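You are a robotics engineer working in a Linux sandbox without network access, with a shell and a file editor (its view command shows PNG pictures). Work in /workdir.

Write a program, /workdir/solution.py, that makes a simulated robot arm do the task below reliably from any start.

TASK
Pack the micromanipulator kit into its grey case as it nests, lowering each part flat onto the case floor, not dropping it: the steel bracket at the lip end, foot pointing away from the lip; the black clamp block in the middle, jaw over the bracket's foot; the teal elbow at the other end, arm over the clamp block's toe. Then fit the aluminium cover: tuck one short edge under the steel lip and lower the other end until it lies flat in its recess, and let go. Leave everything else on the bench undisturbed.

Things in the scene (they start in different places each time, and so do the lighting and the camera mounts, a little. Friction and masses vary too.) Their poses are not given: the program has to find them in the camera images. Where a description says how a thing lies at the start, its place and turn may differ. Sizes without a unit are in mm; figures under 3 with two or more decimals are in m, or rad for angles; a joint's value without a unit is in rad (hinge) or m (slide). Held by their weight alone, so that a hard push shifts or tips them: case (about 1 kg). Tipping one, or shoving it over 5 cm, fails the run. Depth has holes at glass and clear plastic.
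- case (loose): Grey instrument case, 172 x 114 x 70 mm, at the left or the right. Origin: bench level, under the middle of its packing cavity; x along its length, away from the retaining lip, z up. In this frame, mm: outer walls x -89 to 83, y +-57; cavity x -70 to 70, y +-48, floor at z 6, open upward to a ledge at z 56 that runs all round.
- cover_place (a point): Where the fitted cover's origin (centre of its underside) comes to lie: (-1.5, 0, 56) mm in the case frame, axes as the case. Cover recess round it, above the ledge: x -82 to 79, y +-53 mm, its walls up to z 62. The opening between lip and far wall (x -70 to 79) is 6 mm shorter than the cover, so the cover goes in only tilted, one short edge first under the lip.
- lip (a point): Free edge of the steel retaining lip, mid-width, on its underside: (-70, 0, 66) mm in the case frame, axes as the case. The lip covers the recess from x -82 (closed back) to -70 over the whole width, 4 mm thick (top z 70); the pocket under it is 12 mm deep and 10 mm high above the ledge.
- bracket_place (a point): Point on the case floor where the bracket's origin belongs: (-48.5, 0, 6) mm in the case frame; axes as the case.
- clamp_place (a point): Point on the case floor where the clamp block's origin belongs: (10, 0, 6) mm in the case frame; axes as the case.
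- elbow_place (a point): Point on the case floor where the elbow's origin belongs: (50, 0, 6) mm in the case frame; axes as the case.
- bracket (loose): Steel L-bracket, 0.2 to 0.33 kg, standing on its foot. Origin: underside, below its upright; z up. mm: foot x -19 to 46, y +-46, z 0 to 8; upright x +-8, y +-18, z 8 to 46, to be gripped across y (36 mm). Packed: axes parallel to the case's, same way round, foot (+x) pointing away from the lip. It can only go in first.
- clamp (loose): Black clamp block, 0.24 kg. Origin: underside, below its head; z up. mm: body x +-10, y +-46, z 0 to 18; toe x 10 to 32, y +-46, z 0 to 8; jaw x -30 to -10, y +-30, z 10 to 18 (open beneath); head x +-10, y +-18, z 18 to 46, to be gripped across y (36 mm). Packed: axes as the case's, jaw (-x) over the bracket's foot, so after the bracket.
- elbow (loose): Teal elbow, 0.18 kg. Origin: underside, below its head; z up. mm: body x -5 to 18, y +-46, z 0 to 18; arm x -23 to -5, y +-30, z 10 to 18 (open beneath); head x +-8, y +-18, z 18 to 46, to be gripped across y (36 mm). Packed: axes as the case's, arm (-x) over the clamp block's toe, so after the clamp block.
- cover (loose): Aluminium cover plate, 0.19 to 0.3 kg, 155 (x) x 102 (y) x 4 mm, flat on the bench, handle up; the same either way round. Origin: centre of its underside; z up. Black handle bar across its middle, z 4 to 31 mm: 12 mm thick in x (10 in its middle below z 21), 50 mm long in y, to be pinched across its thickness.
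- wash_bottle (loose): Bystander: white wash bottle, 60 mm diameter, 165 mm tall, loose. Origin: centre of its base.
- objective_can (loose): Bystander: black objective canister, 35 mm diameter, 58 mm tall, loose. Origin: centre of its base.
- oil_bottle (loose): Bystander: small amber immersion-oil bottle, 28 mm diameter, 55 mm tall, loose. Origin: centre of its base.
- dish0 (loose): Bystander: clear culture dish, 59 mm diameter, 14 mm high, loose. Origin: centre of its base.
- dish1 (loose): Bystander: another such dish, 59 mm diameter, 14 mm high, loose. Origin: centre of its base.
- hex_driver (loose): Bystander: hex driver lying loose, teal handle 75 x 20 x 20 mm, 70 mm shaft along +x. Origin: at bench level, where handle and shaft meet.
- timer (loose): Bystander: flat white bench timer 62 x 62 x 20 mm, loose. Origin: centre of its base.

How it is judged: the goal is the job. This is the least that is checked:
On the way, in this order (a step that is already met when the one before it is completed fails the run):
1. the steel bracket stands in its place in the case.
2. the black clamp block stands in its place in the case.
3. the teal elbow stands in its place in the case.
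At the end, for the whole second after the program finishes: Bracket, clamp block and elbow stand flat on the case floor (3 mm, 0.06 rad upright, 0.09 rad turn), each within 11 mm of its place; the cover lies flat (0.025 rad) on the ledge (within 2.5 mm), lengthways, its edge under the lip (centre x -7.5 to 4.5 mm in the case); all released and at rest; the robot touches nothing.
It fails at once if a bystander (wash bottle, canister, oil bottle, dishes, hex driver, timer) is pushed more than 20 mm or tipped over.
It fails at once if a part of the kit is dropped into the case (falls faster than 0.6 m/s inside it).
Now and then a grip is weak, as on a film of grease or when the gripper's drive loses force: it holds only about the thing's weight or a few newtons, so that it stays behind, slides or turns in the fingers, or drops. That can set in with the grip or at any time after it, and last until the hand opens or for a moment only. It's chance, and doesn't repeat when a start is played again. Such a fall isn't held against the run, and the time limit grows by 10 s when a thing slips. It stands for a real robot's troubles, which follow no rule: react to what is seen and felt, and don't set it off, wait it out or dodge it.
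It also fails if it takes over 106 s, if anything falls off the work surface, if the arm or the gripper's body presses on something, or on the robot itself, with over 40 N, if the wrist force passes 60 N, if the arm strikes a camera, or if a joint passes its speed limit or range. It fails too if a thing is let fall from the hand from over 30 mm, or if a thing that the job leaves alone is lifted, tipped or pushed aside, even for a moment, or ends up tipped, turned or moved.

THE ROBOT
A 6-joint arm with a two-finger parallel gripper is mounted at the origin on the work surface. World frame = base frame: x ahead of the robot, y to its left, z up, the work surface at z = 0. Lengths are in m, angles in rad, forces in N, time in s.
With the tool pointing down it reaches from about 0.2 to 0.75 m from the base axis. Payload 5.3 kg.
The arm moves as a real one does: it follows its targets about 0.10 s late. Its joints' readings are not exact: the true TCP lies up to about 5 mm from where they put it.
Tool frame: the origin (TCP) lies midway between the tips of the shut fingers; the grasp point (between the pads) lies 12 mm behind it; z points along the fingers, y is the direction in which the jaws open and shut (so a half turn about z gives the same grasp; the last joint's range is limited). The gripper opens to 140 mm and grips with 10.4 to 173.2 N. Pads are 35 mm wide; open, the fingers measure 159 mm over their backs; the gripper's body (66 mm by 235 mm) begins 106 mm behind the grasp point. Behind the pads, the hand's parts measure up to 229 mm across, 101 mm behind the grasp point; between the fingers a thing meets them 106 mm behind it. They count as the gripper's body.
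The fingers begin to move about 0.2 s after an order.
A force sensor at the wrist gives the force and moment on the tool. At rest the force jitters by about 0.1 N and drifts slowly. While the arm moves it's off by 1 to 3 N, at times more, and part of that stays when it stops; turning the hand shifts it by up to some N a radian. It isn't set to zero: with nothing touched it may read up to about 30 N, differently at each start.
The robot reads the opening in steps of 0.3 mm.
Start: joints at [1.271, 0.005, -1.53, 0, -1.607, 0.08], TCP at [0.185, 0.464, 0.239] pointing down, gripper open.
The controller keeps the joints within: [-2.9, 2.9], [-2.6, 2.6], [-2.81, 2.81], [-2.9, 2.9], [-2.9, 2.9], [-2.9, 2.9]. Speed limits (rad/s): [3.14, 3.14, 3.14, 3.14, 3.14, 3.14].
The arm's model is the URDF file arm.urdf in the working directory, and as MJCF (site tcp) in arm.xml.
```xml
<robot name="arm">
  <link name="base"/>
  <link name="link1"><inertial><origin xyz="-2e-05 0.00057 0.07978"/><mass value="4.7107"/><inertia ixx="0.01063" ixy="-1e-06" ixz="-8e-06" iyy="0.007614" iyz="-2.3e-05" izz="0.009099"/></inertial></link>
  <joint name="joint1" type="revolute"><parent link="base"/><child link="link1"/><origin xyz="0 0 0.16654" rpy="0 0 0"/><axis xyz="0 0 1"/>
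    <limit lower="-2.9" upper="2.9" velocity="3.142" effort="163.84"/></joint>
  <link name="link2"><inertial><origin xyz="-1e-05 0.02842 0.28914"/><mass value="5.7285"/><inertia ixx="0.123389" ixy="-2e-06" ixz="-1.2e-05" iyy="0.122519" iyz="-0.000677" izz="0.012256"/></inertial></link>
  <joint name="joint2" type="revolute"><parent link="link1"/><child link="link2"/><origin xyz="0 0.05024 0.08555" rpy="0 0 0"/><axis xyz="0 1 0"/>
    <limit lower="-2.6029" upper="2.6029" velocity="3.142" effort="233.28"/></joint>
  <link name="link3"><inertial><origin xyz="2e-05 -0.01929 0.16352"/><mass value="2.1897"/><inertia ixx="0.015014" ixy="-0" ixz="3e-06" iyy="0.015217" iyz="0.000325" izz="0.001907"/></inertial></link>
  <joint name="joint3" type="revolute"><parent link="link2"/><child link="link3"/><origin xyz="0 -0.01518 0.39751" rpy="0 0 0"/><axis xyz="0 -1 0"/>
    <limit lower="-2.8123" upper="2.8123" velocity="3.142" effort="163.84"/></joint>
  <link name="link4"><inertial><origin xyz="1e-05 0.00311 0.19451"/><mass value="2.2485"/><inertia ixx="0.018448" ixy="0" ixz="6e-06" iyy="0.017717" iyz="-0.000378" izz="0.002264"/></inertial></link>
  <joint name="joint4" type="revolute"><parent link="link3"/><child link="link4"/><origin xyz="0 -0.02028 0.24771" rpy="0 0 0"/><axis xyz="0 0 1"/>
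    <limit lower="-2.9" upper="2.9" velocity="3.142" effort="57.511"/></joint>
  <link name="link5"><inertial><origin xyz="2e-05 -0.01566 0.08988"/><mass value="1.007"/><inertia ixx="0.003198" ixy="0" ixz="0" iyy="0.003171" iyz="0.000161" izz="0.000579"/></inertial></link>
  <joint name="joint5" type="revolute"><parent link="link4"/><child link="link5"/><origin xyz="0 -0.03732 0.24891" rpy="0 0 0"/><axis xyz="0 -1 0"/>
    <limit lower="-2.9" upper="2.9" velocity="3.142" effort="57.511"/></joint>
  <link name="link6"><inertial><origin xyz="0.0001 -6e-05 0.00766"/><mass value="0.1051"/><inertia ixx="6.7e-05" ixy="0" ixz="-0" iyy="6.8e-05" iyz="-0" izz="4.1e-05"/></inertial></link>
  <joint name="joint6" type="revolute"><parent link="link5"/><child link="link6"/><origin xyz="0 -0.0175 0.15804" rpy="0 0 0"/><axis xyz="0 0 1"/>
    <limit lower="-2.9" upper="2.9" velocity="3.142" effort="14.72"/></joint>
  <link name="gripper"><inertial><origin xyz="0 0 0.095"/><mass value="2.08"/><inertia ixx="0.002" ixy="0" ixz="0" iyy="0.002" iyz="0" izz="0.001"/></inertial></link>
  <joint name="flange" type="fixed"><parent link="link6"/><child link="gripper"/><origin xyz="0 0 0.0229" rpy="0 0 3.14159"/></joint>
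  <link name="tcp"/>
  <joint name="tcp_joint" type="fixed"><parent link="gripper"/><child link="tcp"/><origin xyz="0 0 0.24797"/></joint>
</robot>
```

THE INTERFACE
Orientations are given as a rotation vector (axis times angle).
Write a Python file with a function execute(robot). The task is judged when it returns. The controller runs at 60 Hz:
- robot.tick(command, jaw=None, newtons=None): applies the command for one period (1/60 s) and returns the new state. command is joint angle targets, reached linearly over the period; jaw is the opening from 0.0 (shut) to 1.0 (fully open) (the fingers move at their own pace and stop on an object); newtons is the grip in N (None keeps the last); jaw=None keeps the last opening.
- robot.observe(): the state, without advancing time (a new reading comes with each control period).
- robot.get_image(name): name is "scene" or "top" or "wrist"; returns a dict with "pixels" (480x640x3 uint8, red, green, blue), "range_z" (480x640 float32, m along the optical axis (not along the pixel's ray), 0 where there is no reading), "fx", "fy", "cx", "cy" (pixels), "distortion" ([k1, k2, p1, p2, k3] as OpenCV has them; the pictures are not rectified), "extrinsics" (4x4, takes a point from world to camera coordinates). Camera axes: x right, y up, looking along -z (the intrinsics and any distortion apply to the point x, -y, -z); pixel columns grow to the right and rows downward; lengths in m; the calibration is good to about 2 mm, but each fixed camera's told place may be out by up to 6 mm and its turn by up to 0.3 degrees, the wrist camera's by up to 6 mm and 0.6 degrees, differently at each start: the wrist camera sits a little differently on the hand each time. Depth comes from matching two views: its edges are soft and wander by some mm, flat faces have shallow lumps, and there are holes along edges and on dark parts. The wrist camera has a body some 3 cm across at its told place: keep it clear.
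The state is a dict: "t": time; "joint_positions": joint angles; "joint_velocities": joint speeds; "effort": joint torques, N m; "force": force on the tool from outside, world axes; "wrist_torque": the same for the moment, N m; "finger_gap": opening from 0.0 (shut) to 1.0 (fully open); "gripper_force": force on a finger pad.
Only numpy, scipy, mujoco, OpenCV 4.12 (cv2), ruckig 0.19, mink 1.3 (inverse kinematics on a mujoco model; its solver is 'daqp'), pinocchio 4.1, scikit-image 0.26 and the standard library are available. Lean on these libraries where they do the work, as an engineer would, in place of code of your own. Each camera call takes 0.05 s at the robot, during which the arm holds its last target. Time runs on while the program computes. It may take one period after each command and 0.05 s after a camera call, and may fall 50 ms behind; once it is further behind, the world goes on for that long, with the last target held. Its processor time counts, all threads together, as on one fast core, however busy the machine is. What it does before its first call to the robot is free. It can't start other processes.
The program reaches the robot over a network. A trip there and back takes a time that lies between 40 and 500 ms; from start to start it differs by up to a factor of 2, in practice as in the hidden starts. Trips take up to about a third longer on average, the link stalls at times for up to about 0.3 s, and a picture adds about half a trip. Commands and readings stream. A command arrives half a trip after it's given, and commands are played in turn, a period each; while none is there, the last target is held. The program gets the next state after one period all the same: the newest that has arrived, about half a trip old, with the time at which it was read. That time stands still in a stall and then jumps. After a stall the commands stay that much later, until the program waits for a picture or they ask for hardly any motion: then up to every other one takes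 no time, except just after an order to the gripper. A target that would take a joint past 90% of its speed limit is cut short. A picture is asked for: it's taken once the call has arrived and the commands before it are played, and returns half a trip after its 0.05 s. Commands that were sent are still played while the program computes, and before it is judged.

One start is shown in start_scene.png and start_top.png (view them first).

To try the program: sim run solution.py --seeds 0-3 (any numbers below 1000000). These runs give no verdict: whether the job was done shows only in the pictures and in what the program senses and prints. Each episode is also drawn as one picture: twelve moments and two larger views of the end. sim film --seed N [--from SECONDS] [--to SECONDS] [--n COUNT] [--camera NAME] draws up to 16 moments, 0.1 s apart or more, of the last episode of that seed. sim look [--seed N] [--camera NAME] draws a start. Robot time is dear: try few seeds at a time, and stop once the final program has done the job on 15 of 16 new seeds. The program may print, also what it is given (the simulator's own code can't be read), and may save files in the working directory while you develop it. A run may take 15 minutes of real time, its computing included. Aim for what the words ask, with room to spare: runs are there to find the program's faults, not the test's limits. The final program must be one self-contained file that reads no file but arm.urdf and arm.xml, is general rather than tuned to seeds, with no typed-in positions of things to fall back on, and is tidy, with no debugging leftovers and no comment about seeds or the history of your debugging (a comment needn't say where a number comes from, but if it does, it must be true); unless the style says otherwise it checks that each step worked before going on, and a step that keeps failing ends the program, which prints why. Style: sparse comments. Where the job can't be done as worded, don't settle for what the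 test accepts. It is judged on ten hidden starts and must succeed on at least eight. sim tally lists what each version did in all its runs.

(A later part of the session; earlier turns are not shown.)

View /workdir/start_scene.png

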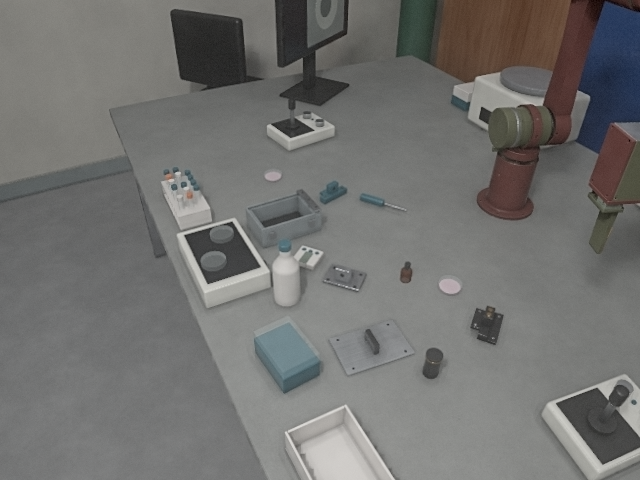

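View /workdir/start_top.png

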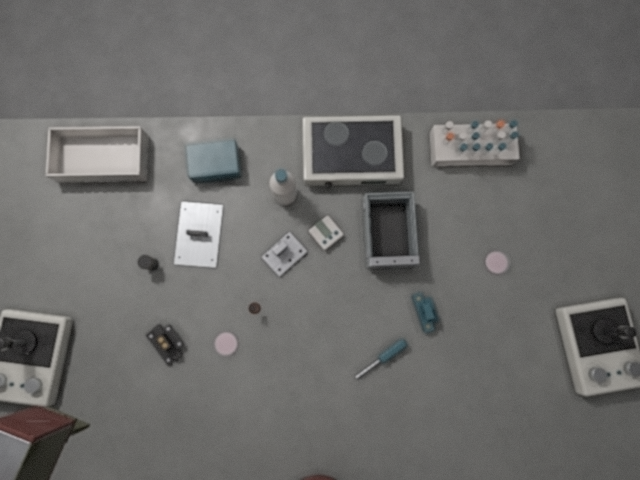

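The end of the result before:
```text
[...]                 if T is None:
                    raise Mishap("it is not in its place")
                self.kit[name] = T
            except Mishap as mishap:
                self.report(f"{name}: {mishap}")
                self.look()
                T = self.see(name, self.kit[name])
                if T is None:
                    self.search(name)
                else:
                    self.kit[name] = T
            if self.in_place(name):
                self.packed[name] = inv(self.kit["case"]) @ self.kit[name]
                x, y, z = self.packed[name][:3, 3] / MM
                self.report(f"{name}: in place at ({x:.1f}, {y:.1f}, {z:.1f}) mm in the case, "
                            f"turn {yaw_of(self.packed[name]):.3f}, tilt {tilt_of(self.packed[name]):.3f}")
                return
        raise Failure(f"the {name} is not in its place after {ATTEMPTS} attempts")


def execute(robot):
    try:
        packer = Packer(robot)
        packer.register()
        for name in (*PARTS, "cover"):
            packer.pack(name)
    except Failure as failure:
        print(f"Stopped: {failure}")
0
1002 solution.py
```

```bash
cd /workdir; cat > dev/t9.py <<'E'
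from off import *
P=packer('data/top_7.pkl'); C=P.kit['case']; cl=P.clutter.copy()
top=cl[(cl[:,2]>.15)&(cl[:,0]>.6)][:,:2].mean(0); isb=np.linalg.norm(cl[:,:2]-top,axis=1)<.04; print(apply(inv(C),np.r_[top,0]))
K=dict(P.kit)
for name in PARTS:
    P.kit=dict(K); P.packed={}
    for n in PARTS[:PARTS.index(name)]: P.kit[n]=P.goal(n); P.packed[n]=inv(C)@P.kit[n]
    P.kit[name]=pose(.45,-.25,0,0); print(name)
    for y in (-.1,-.11,-.12,-.13,-.14):
        row=''
        for x in np.arange(-.06,.111,.01):
            P.clutter=cl[isb]+np.r_[apply(C,np.array([x,y,0]))[:2]-top,0]
            g=P.plan_grasp(name,P.goal(name))
            row+='    --   ' if g is None else '%4d/%.1f '%(round(np.degrees(np.arcsin((g@DOWN)[0,2]))),P.room(name,P.goal(name)@g,(.036,.048)))
        print(y,row)
E
OMP_NUM_THREADS=1 python dev/t9.py
```

```text
[ 4.51633835e-02 -1.23125263e-01 -6.93889390e-18]
bracket
-0.1   16/0.3     --       --       --       --       --       --      0/0.7    0/0.7    0/0.7    0/0.7    0/0.7    0/0.7    0/0.7    0/0.7    0/0.7    0/0.7    0/0.7 
-0.11   16/0.3     --       --       --       --       --       --      0/0.7    0/0.7    0/0.7    0/0.7    0/0.7    0/0.7    0/0.7    0/0.7    0/0.7    0/0.7    0/0.7 
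-0.12   16/0.3     --       --       --       --       --       --      0/0.7    0/0.7    0/0.7    0/0.7    0/0.7    0/0.7    0/0.7    0/0.7    0/0.7    0/0.7    0/0.7 
-0.13   16/0.4     --       --       --       --       --      0/0.6    0/0.7    0/0.7    0/0.7    0/0.7    0/0.7    0/0.7    0/0.7    0/0.7    0/0.7    0/0.7    0/0.7 
-0.14    0/0.6    0/0.6    0/0.6    0/0.6    0/0.6    0/0.7    0/0.7    0/0.7    0/0.7    0/0.7    0/0.7    0/0.7    0/0.7    0/0.7    0/0.7    0/0.7    0/0.7    0/0.7 
clamp
-0.1    0/1.0    0/1.0    8/1.0    8/1.0   16/1.0   16/1.0   24/1.0  -32/1.0  -24/1.0  -16/1.0  -16/1.0   -8/1.0   -8/1.0    0/1.0    0/1.0    0/1.0    0/1.0    0/1.0 
-0.11    0/1.0    0/1.0    8/1.0    8/1.0   16/1.0   16/1.0   24/1.0  -32/1.0  -24/1.0  -16/1.0  -16/1.0   -8/1.0   -8/1.0    0/1.0    0/1.0    0/1.0    0/1.0    0/1.0 
-0.12    0/1.0    0/1.0    8/1.0    8/1.0   16/1.0   16/1.0   24/1.0   24/1.0  -24/1.0  -16/1.0  -16/1.0   -8/1.0   -8/1.0    0/1.0    0/1.0    0/1.0    0/1.0    0/1.0 
-0.13    0/1.0    0/1.0    0/1.0    8/1.0   16/1.0   16/1.0   24/1.0  -24/1.0  -24/1.0  -16/1.0  -16/1.0   -8/1.0    0/1.0    0/1.0    0/1.0    0/1.0    0/1.0    0/1.0 
-0.14    0/1.0    0/1.0    0/1.0    8/1.0    8/1.0   16/1.0   16/1.0  -24/1.0  -16/1.0  -16/1.0   -8/1.0   -8/1.0    0/1.0    0/1.0    0/1.0    0/1.0    0/1.0    0/1.0 
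elbow
-0.1    0/1.0    0/1.0    0/1.0    0/1.0    0/1.0    8/1.0    8/1.0    8/0.7   16/0.7   16/0.3  -32/0.6  -24/0.7  -24/0.8  -16/0.9  -16/0.9   -8/1.0   -8/1.0    0/1.0 
-0.11    0/1.0    0/1.0    0/1.0    0/1.0    0/1.0    8/1.0    8/1.0    8/0.7   16/0.7   16/0.3  -32/0.6  -24/0.7  -24/0.8  -16/0.9  -16/0.9   -8/1.0   -8/1.0    0/1.0 
-0.12    0/1.0    0/1.0    0/1.0    0/1.0    0/1.0    0/0.8    8/1.0    8/0.7   16/0.7   16/0.3  -32/0.6  -24/0.7  -24/0.8  -16/0.9  -16/0.9   -8/1.0   -8/1.0    0/1.0 
-0.13    0/1.0    0/1.0    0/1.0    0/1.0    0/1.0    0/1.0    8/1.0    8/0.8   16/0.7   16/0.7  -32/0.6  -24/0.8  -24/0.8  -16/0.9   -8/0.8   -8/1.0    0/1.0    0/1.0 
-0.14    0/1.0    0/1.0    0/1.0    0/1.0    0/1.0    0/1.0    0/1.0    8/1.0    8/0.9    8/0.8    0/0.8    0/0.8    0/0.8    0/0.8   -8/1.0    0/0.9    0/1.0    0/1.0
```

```bash
cd /workdir; sed -i 's/pose(.45,-.25,0,0)/pose(.45,.3,0,0)/; s/for name in PARTS:/for name in PARTS[:1]:/' dev/t9.py; OMP_NUM_THREADS=1 python dev/t9.py
PYTHONPATH=dev python - <<'E'
from ed import Ed
with Ed() as rep:
    rep("""            cover = np.clip(0.5 - outside / self.CELL, 0, 1)
            template = (cover *""","""            share = np.clip(0.5 - outside / self.CELL, 0, 1)
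            template = (share *""")
    rep("""# Width across the jaws, the jaws' turn from the thing's y axis, and the lowest that a fingertip may go.
""","""# Width between the jaws, their turn from the thing's y axis, and the lowest that a fingertip may go.
""")
E
sim run solution.py --seeds 100-103
```

```text
[ 4.51633835e-02 -1.23125263e-01 -6.93889390e-18]
bracket
-0.1   24/1.0   24/1.0   32/1.0   32/0.9     --     -8/0.6   -8/0.9    0/0.7    0/1.0    0/1.0    0/1.0    0/1.0    0/1.0    0/1.0    0/1.0    0/1.0    0/1.0    0/1.0 
-0.11   24/1.0   24/1.0   32/1.0   32/0.9     --     -8/0.6   -8/0.9    0/0.7    0/1.0    0/1.0    0/1.0    0/1.0    0/1.0    0/1.0    0/1.0    0/1.0    0/1.0    0/1.0 
-0.12   24/1.0   24/1.0   32/1.0   32/0.9     --     -8/0.6   -8/0.9    0/0.8    0/1.0    0/1.0    0/1.0    0/1.0    0/1.0    0/1.0    0/1.0    0/1.0    0/1.0    0/1.0 
-0.13   24/1.0   24/1.0   32/1.0   32/1.0   -8/0.4   -8/0.8   -8/0.9    0/1.0    0/1.0    0/1.0    0/1.0    0/1.0    0/1.0    0/1.0    0/1.0    0/1.0    0/1.0    0/1.0 
-0.14   16/1.0   24/1.0   24/1.0    0/0.8    0/0.8    0/0.8    0/0.9    0/1.0    0/1.0    0/1.0    0/1.0    0/1.0    0/1.0    0/1.0    0/1.0    0/1.0    0/1.0    0/1.0 
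seed 100: ran (69.97 s, 1.07 s of it while the program computed)
  peaks (forces smoothed over 0.04 s; joint_speed as a share of its limit): {'wrist_N': 8.88, 'joint_speed': 0.61}
  printed:
      20.0 s  bracket: in place at (-48.3, -0.0, 5.6) mm in the case, turn 0.006, tilt 0.002
      36.4 s  clamp: in place at (10.7, 0.4, 5.9) mm in the case, turn -0.000, tilt 0.005
      51.3 s  elbow: in place at (50.4, -0.3, 6.0) mm in the case, turn -0.002, tilt 0.006
      68.3 s  cover: in place at (-1.4, 1.4, 56.1) mm in the case, turn 0.005, tilt 0.001
seed 101: ran (72.04 s, 1.01 s of it while the program computed)
  peaks (forces smoothed over 0.04 s; joint_speed as a share of its limit): {'wrist_N': 9.98, 'joint_speed': 0.6}
  printed:
      20.0 s  bracket: in place at (-48.9, -0.9, 5.8) mm in the case, turn -0.000, tilt 0.004
      34.5 s  clamp: in place at (9.6, -0.9, 5.9) mm in the case, turn -0.007, tilt 0.009
      51.5 s  elbow: in place at (50.4, 0.1, 5.9) mm in the case, turn 0.003, tilt 0.005
      70.3 s  cover: in place at (-1.0, -1.2, 56.1) mm in the case, turn 0.001, tilt 0.001
seed 102: ran (63.08 s, 1.03 s of it while the program computed)
  peaks (forces smoothed over 0.04 s; joint_speed as a share of its limit): {'wrist_N': 5.25, 'joint_speed': 0.59}
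  printed:
      17.2 s  bracket: in place at (-48.8, 0.4, 5.7) mm in the case, turn -0.006, tilt 0.002
      30.2 s  clamp: in place at (10.0, 0.6, 5.9) mm in the case, turn -0.001, tilt 0.003
      46.0 s  elbow: in place at (49.1, 0.7, 6.0) mm in the case, turn 0.004, tilt 0.003
      61.5 s  cover: in place at (-1.6, 0.8, 56.0) mm in the case, turn 0.001, tilt 0.001
seed 103: ran (66.63 s, 1.24 s of it while the program computed)
  peaks (forces smoothed over 0.04 s; joint_speed as a share of its limit): {'wrist_N': 17.89, 'joint_speed': 0.51}
  printed:
      16.6 s  bracket: met resistance
      19.2 s  bracket: in place at (-46.7, -0.2, 5.7) mm in the case, turn -0.002, tilt 0.000
      32.7 s  clamp: in place at (11.2, -0.1, 5.9) mm in the case, turn 0.004, tilt 0.004
      48.9 s  elbow: in place at (50.9, 0.3, 6.1) mm in the case, turn -0.004, tilt 0.004
      65.0 s  cover: in place at (-1.5, 0.9, 56.1) mm in the case, turn 0.005, tilt 0.001
seed 100 drawn, picture: /workdir/pics/film_45_100.png
seed 101 drawn, picture: /workdir/pics/film_45_101.png
seed 102 drawn, picture: /workdir/pics/film_45_102.png
seed 103 drawn, picture: /workdir/pics/film_45_103.png
4 run
```

```bash
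cd /workdir; sim film --seed 103 --from 12.5 --to 17.5 --n 12 --camera wrist; sim run solution.py --seeds 104-107
```

```text
picture: /workdir/pics/part_1_103.png
seed 104: ran (62.78 s, 0.99 s of it while the program computed)
  peaks (forces smoothed over 0.04 s; joint_speed as a share of its limit): {'wrist_N': 5.16, 'joint_speed': 0.58}
  printed:
      17.2 s  bracket: in place at (-48.5, -0.0, 5.7) mm in the case, turn -0.005, tilt 0.001
      31.1 s  clamp: in place at (10.5, 0.1, 5.8) mm in the case, turn -0.002, tilt 0.002
      45.0 s  elbow: in place at (49.8, 0.6, 6.1) mm in the case, turn -0.004, tilt 0.004
      61.2 s  cover: in place at (-1.5, 0.7, 56.2) mm in the case, turn -0.001, tilt 0.000
seed 105: ran (69.06 s, 1.08 s of it while the program computed)
  peaks (forces smoothed over 0.04 s; joint_speed as a share of its limit): {'wrist_N': 9.77, 'joint_speed': 0.6}
  printed:
      17.6 s  bracket: in place at (-48.5, -0.3, 5.7) mm in the case, turn 0.001, tilt 0.000
      32.1 s  clamp: in place at (10.8, 0.4, 5.8) mm in the case, turn 0.004, tilt 0.001
      38.3 s  elbow: it moved in the fingers
      52.1 s  elbow: in place at (51.0, 0.3, 5.9) mm in the case, turn 0.001, tilt 0.013
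      67.5 s  cover: in place at (-0.8, -0.3, 56.1) mm in the case, turn 0.015, tilt 0.001
seed 106: ran (72.06 s, 1.15 s of it while the program computed)
  peaks (forces smoothed over 0.04 s; joint_speed as a share of its limit): {'wrist_N': 8.96, 'joint_speed': 0.66}
  printed:
      20.9 s  bracket: in place at (-48.3, 0.5, 5.6) mm in the case, turn 0.003, tilt 0.002
      36.0 s  clamp: in place at (10.3, 0.4, 5.9) mm in the case, turn 0.002, tilt 0.006
      51.7 s  elbow: in place at (50.3, -0.3, 6.0) mm in the case, turn -0.001, tilt 0.007
      70.4 s  cover: in place at (-1.0, -0.7, 56.1) mm in the case, turn -0.001, tilt 0.001
seed 107: ran (87.89 s, 1.02 s of it while the program computed)
  peaks (forces smoothed over 0.04 s; joint_speed as a share of its limit): {'wrist_N': 8.7, 'joint_speed': 0.6}
  printed:
      10.2 s  bracket: it moved in the fingers
      24.7 s  bracket: in place at (-47.9, 0.5, 5.6) mm in the case, turn 0.002, tilt 0.004
      38.1 s  clamp: it moved in the fingers
      51.4 s  clamp: in place at (10.7, 0.2, 5.7) mm in the case, turn 0.000, tilt 0.003
      65.2 s  elbow: in place at (50.8, 1.0, 6.0) mm in the case, turn 0.001, tilt 0.019
      86.2 s  cover: in place at (-1.5, 0.3, 56.0) mm in the case, turn 0.000, tilt 0.001
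seed 104 drawn, picture: /workdir/pics/film_49_104.png
seed 105 drawn, picture: /workdir/pics/film_49_105.png
seed 106 drawn, picture: /workdir/pics/film_49_106.png
seed 107 drawn, picture: /workdir/pics/film_49_107.png
4 run
```

View /workdir/pics/part_1_103.png

```bash
cd /workdir; sim run solution.py --seeds 108-111
```

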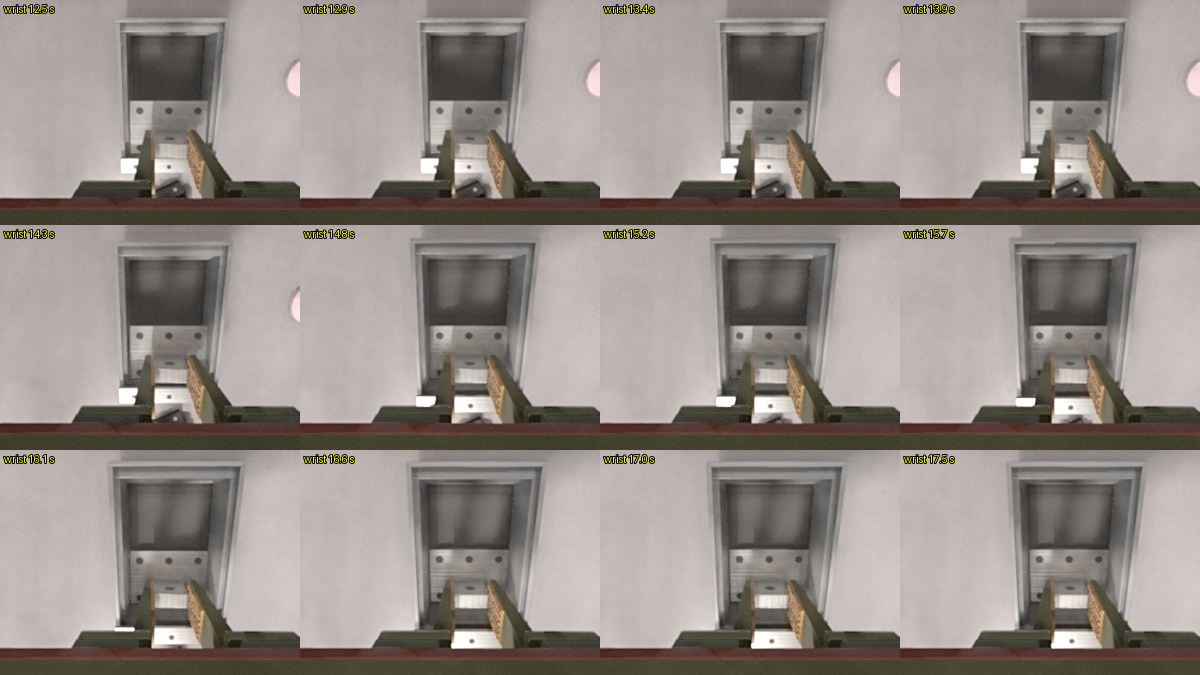

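```text
seed 108: ran (63.52 s, 0.92 s of it while the program computed)
  peaks (forces smoothed over 0.04 s; joint_speed as a share of its limit): {'wrist_N': 5.38, 'joint_speed': 0.62}
  printed:
      17.6 s  bracket: in place at (-48.7, 0.6, 5.8) mm in the case, turn 0.006, tilt 0.008
      31.8 s  clamp: in place at (10.5, -0.3, 5.8) mm in the case, turn -0.002, tilt 0.003
      45.6 s  elbow: in place at (50.3, 0.3, 6.1) mm in the case, turn 0.002, tilt 0.008
      62.0 s  cover: in place at (-1.2, 0.8, 56.1) mm in the case, turn 0.010, tilt 0.001
seed 109: ran (75.46 s, 1.19 s of it while the program computed)
  peaks (forces smoothed over 0.04 s; joint_speed as a share of its limit): {'wrist_N': 9.34, 'joint_speed': 0.68}
  printed:
      18.7 s  bracket: in place at (-48.3, 0.2, 5.7) mm in the case, turn 0.012, tilt 0.000
      33.6 s  clamp: in place at (10.4, 0.3, 5.8) mm in the case, turn 0.003, tilt 0.005
      50.3 s  elbow: in place at (49.6, -0.7, 5.9) mm in the case, turn -0.006, tilt 0.005
      58.4 s  cover: it moved in the fingers
      73.9 s  cover: in place at (-0.8, -0.8, 56.2) mm in the case, turn 0.004, tilt 0.000
seed 110: ran (69.36 s, 1.07 s of it while the program computed)
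  peaks (forces smoothed over 0.04 s; joint_speed as a share of its limit): {'wrist_N': 8.52, 'joint_speed': 0.44}
  printed:
      18.2 s  bracket: in place at (-48.2, 0.2, 5.6) mm in the case, turn 0.001, tilt 0.001
      37.4 s  clamp: in place at (10.3, -0.6, 5.7) mm in the case, turn 0.005, tilt 0.002
      52.7 s  elbow: in place at (50.6, 0.9, 5.8) mm in the case, turn -0.005, tilt 0.012
      67.8 s  cover: in place at (-0.9, 0.1, 56.0) mm in the case, turn -0.001, tilt 0.001
seed 111: ran (71.69 s, 0.92 s of it while the program computed)
  peaks (forces smoothed over 0.04 s; joint_speed as a share of its limit): {'wrist_N': 8.19, 'joint_speed': 0.51}
  printed:
       9.1 s  bracket: it moved in the fingers
      24.1 s  bracket: in place at (-48.4, -0.2, 5.7) mm in the case, turn 0.005, tilt 0.001
      37.9 s  clamp: in place at (10.3, 0.2, 5.9) mm in the case, turn 0.003, tilt 0.004
      53.7 s  elbow: in place at (50.1, 0.3, 6.1) mm in the case, turn 0.008, tilt 0.006
      70.1 s  cover: in place at (-1.3, -0.3, 56.2) mm in the case, turn 0.025, tilt 0.001
seed 108 drawn, picture: /workdir/pics/film_53_108.png
seed 109 drawn, picture: /workdir/pics/film_53_109.png
seed 110 drawn, picture: /workdir/pics/film_53_110.png
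seed 111 drawn, picture: /workdir/pics/film_53_111.png
4 run
```

```bash
cd /workdir; sim run solution.py --seeds 112-115 | grep -v drawn; sim tally solution.py; python - <<'E'
import cv2,glob,numpy as np
w=[];t=[]
for s in range(100,116):
    im=cv2.imread(glob.glob(f'pics/film_*_{s}.png')[0]); a=im[675+90:675+400,130:560].copy(); b=im[675+90:675+400,660:1150].copy()
    for x in(a,b): cv2.putText(x,str(s),(5,20),0,.7,(0,255,255),2)
    w.append(a); t.append(b)
g=lambda r:np.vstack([np.hstack(r[i:i+4]) for i in range(0,16,4)])
cv2.imwrite('m.png',g(w)); cv2.imwrite('m2.png',g(t))
E
```

View /workdir/m.png

View /workdir/m2.png

```text
seed 112: ran (66.75 s, 1.1 s of it while the program computed)
  peaks (forces smoothed over 0.04 s; joint_speed as a share of its limit): {'wrist_N': 6.27, 'joint_speed': 0.61}
  printed:
      19.0 s  bracket: in place at (-48.3, 0.9, 5.8) mm in the case, turn 0.009, tilt 0.001
      33.1 s  clamp: in place at (10.7, 0.5, 5.9) mm in the case, turn 0.005, tilt 0.004
      47.4 s  elbow: in place at (50.8, 0.6, 6.0) mm in the case, turn 0.005, tilt 0.004
      65.1 s  cover: in place at (-0.8, -0.2, 56.2) mm in the case, turn 0.019, tilt 0.000
seed 113: stopped at 68.62 s: the program stopped with an error, or used up its computing time (68.62 s, 0.95 s of it while the program computed)
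  peaks (forces smoothed over 0.04 s; joint_speed as a share of its limit): {'wrist_N': 8.96, 'joint_speed': 0.57}
  printed:
    Traceback (most recent call last):
      File "/workdir/solution.py", line 1000, in execute
        packer.pack(name)
        ~~~~~~~~~~~^^^^^^
      File "/workdir/solution.py", line 971, in pack
        self.insert(name)
        ~~~~~~~~~~~^^^^^^
      File "/workdir/solution.py", line 942, in insert
        self.line_up(name, start)
        ~~~~~~~~~~~~^^^^^^^^^^^^^
      File "/workdir/solution.py", line 926, in line_up
        if not self.check_hold(name):
               ~~~~~~~~~~~~~~~^^^^^^
      File "/workdir/solution.py", line 805, in check_hold
        self.lose(name)
        ~~~~~~~~~^^^^^^
      File "/workdir/solution.py", line 818, in lose
        self.arm.move((raised(self.arm.commanded, 8 * MM), 0.06))
        ~~~~~~~~~~~~~^^^^^^^^^^^^^^^^^^^^^^^^^^^^^^^^^^^^^^^^^^^^
      File "/workdir/solution.py", line 498, in move
        ruckig.Ruckig(1).calculate(problem, profile)
        ~~~~~~~~~~~~~~~~~~~~~~~~~~^^^^^^^^^^^^^^^^^^
    ruckig.RuckigError: 
    [ruckig] error in step 1, dof: 0 input: 
    inp.current_position = [0]
    inp.current_velocity = [0]
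    inp.current_acceleration = [0]
    inp.target_position = [1]
    inp.target_velocity = [0]
    inp.target_acceleration = [0]
    inp.max_velocity = [7.499999999999992]
    inp.max_acceleration = [49.99999999999995]
    inp.max_jerk = [499.9999999999995]
    inp.max_position = [inf]
    inp.min_position = [-inf]
    
      18.4 s  bracket: in place at (-48.0, -0.0, 5.6) mm in the case, turn 0.003, tilt 0.002
      34.5 s  clamp: in place at (10.8, 0.2, 5.8) mm in the case, turn 0.001, tilt 0.004
      51.5 s  elbow: in place at (50.8, -0.2, 5.9) mm in the case, turn 0.007, tilt 0.007
      59.8 s  cover: it moved in the fingers
seed 114: ran (78.33 s, 1.02 s of it while the program computed)
  peaks (forces smoothed over 0.04 s; joint_speed as a share of its limit): {'wrist_N': 7.52, 'joint_speed': 0.57}
  printed:
      18.2 s  bracket: in place at (-48.1, -0.0, 5.6) mm in the case, turn 0.009, tilt 0.004
      33.8 s  clamp: in place at (10.7, -0.2, 5.9) mm in the case, turn 0.010, tilt 0.004
      49.5 s  elbow: in place at (49.7, -0.4, 6.0) mm in the case, turn -0.002, tilt 0.003
      63.4 s  cover: it moved in the fingers
      76.8 s  cover: in place at (-1.0, -1.3, 56.1) mm in the case, turn 0.001, tilt 0.001
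seed 115: ran (70.57 s, 1.09 s of it while the program computed)
  peaks (forces smoothed over 0.04 s; joint_speed as a share of its limit): {'wrist_N': 11.27, 'joint_speed': 0.67}
  printed:
      20.6 s  bracket: in place at (-48.4, 0.4, 5.7) mm in the case, turn 0.004, tilt 0.001
      36.9 s  clamp: in place at (10.2, -0.4, 5.8) mm in the case, turn -0.004, tilt 0.002
      51.2 s  elbow: in place at (50.5, -0.1, 6.1) mm in the case, turn -0.000, tilt 0.012
      68.9 s  cover: in place at (-1.2, 1.0, 56.2) mm in the case, turn 0.004, tilt 0.001
4 run
versions 1-9: 23 runs
version 10, dev/dbg.py: 8 runs, on seeds 4,8,10-15; peak wrist force 50 N, highest fall 0 mm
version 11, dev/dbg.py: 1 runs, on seeds 4; peak wrist force 49 N, highest fall 10 mm
version 12, dev/dbg.py: 1 runs, on seeds 16; peak wrist force 23 N, highest fall 59 mm
version 13, dev/dbg.py: 1 runs, on seeds 4; peak wrist force 46 N, highest fall 11 mm
version 14, dev/dbg.py: 1 runs, on seeds 17; peak wrist force 31 N, highest fall 16 mm
version 15, dev/dbg.py: 1 runs, on seeds 18; peak wrist force 51 N, highest fall 30 mm
version 16, dev/dbg.py: 1 runs, on seeds 2; peak wrist force 8 N, highest fall 0 mm
version 17, dev/dbg.py: 1 runs, on seeds 8; peak wrist force 10 N, highest fall 0 mm
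version 18, dev/dbg.py: 1 runs, on seeds 8; peak wrist force 9 N, highest fall 0 mm
version 19, dev/dbg.py: 1 runs, on seeds 10; peak wrist force 6 N, highest fall 0 mm
version 20, dev/dbg.py: 1 runs, on seeds 7; peak wrist force 8 N, highest fall 0 mm
version 21, solution.py as it stands: 16 runs, on seeds 100-115; peak wrist force 18 N, highest fall 0 mm
```

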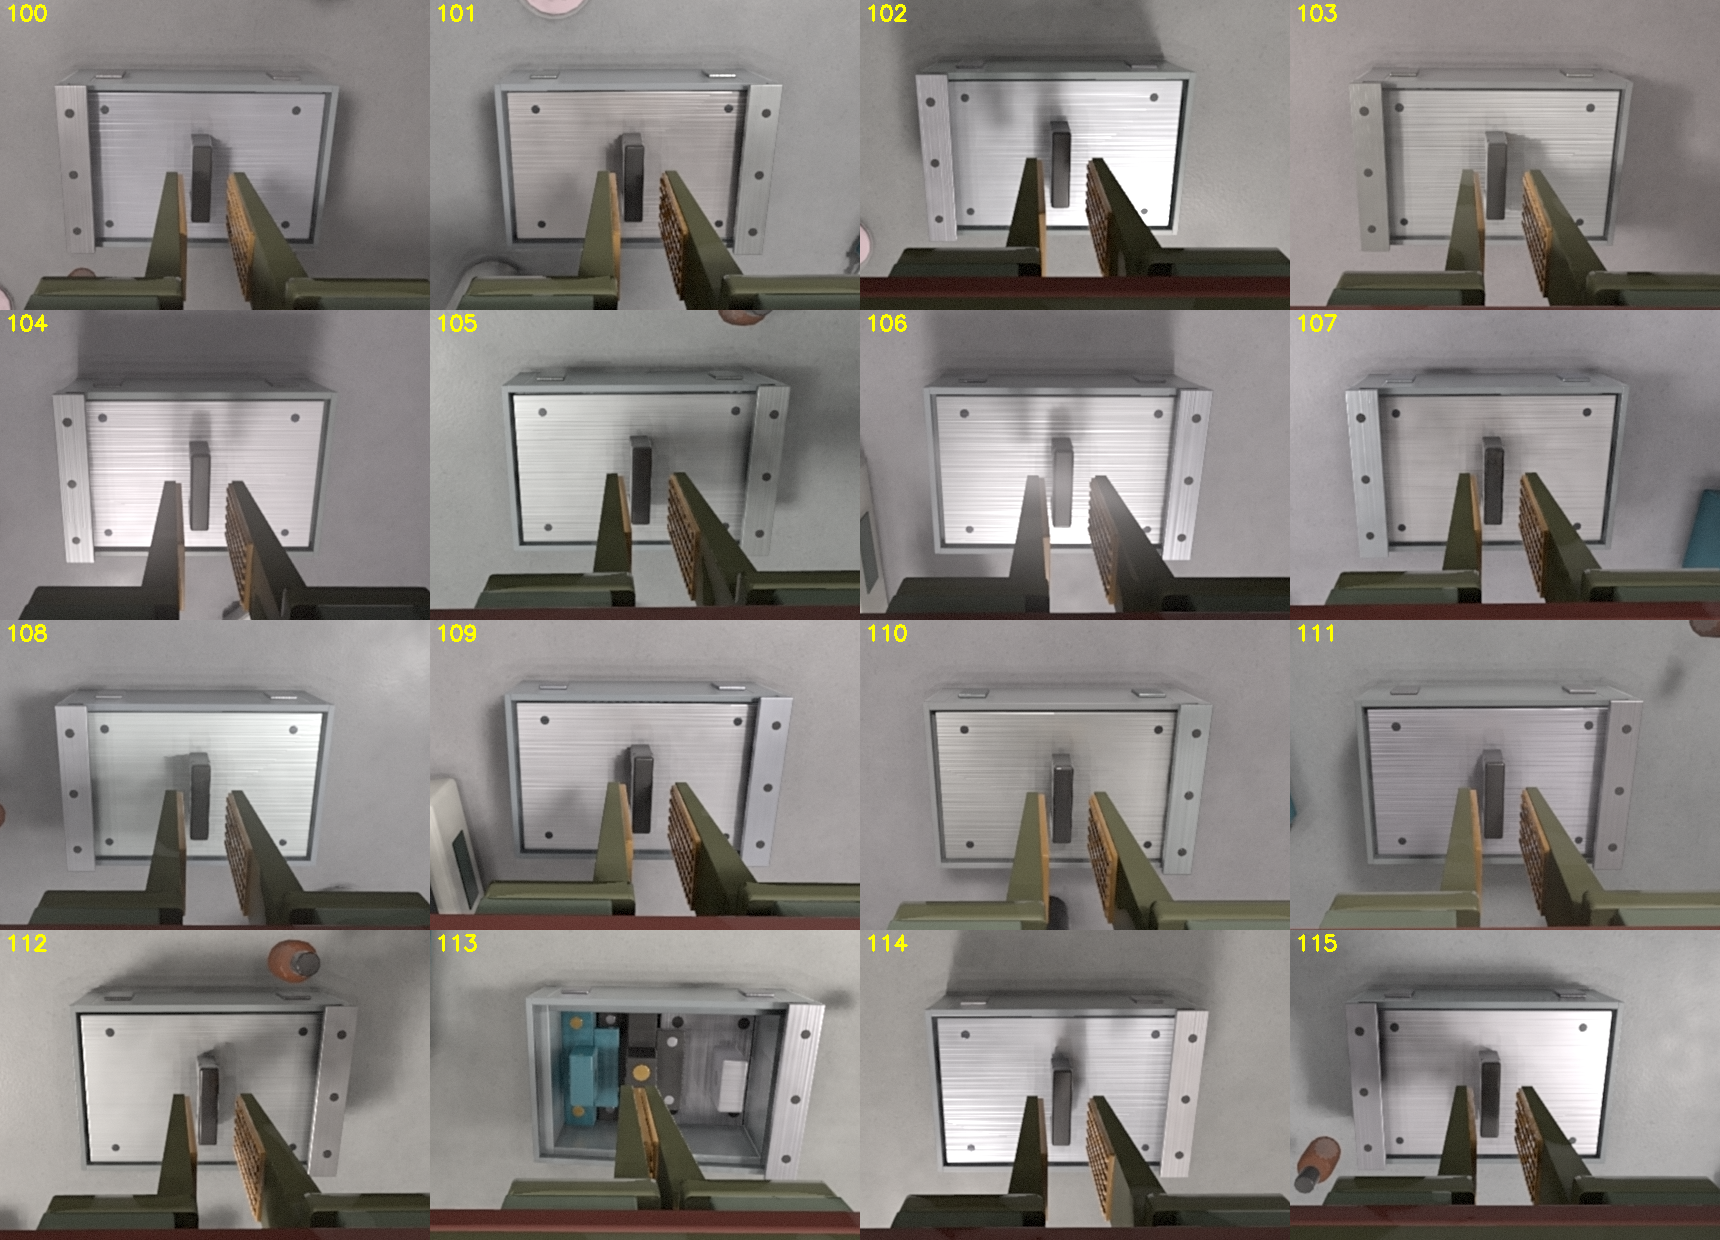

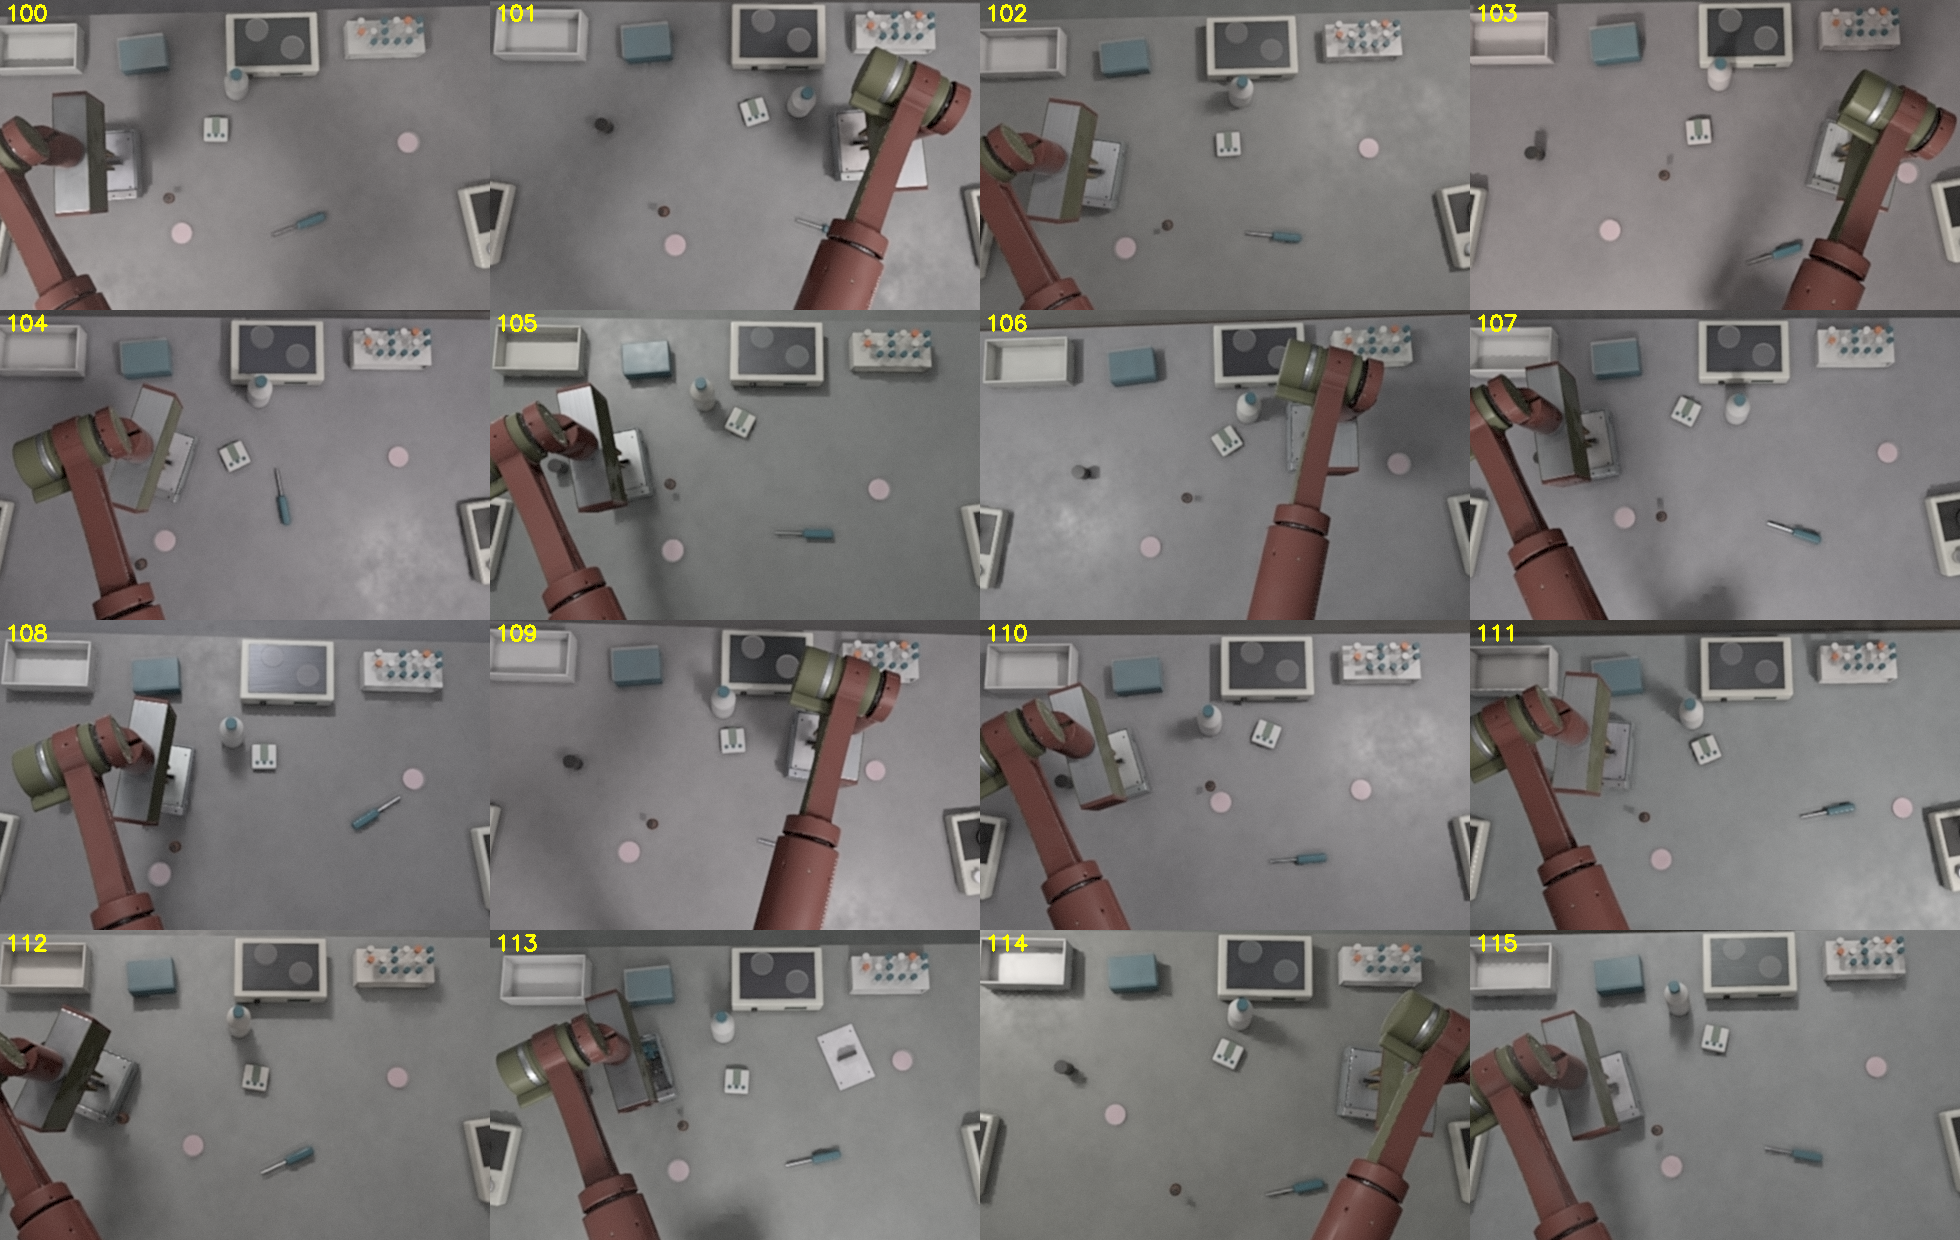

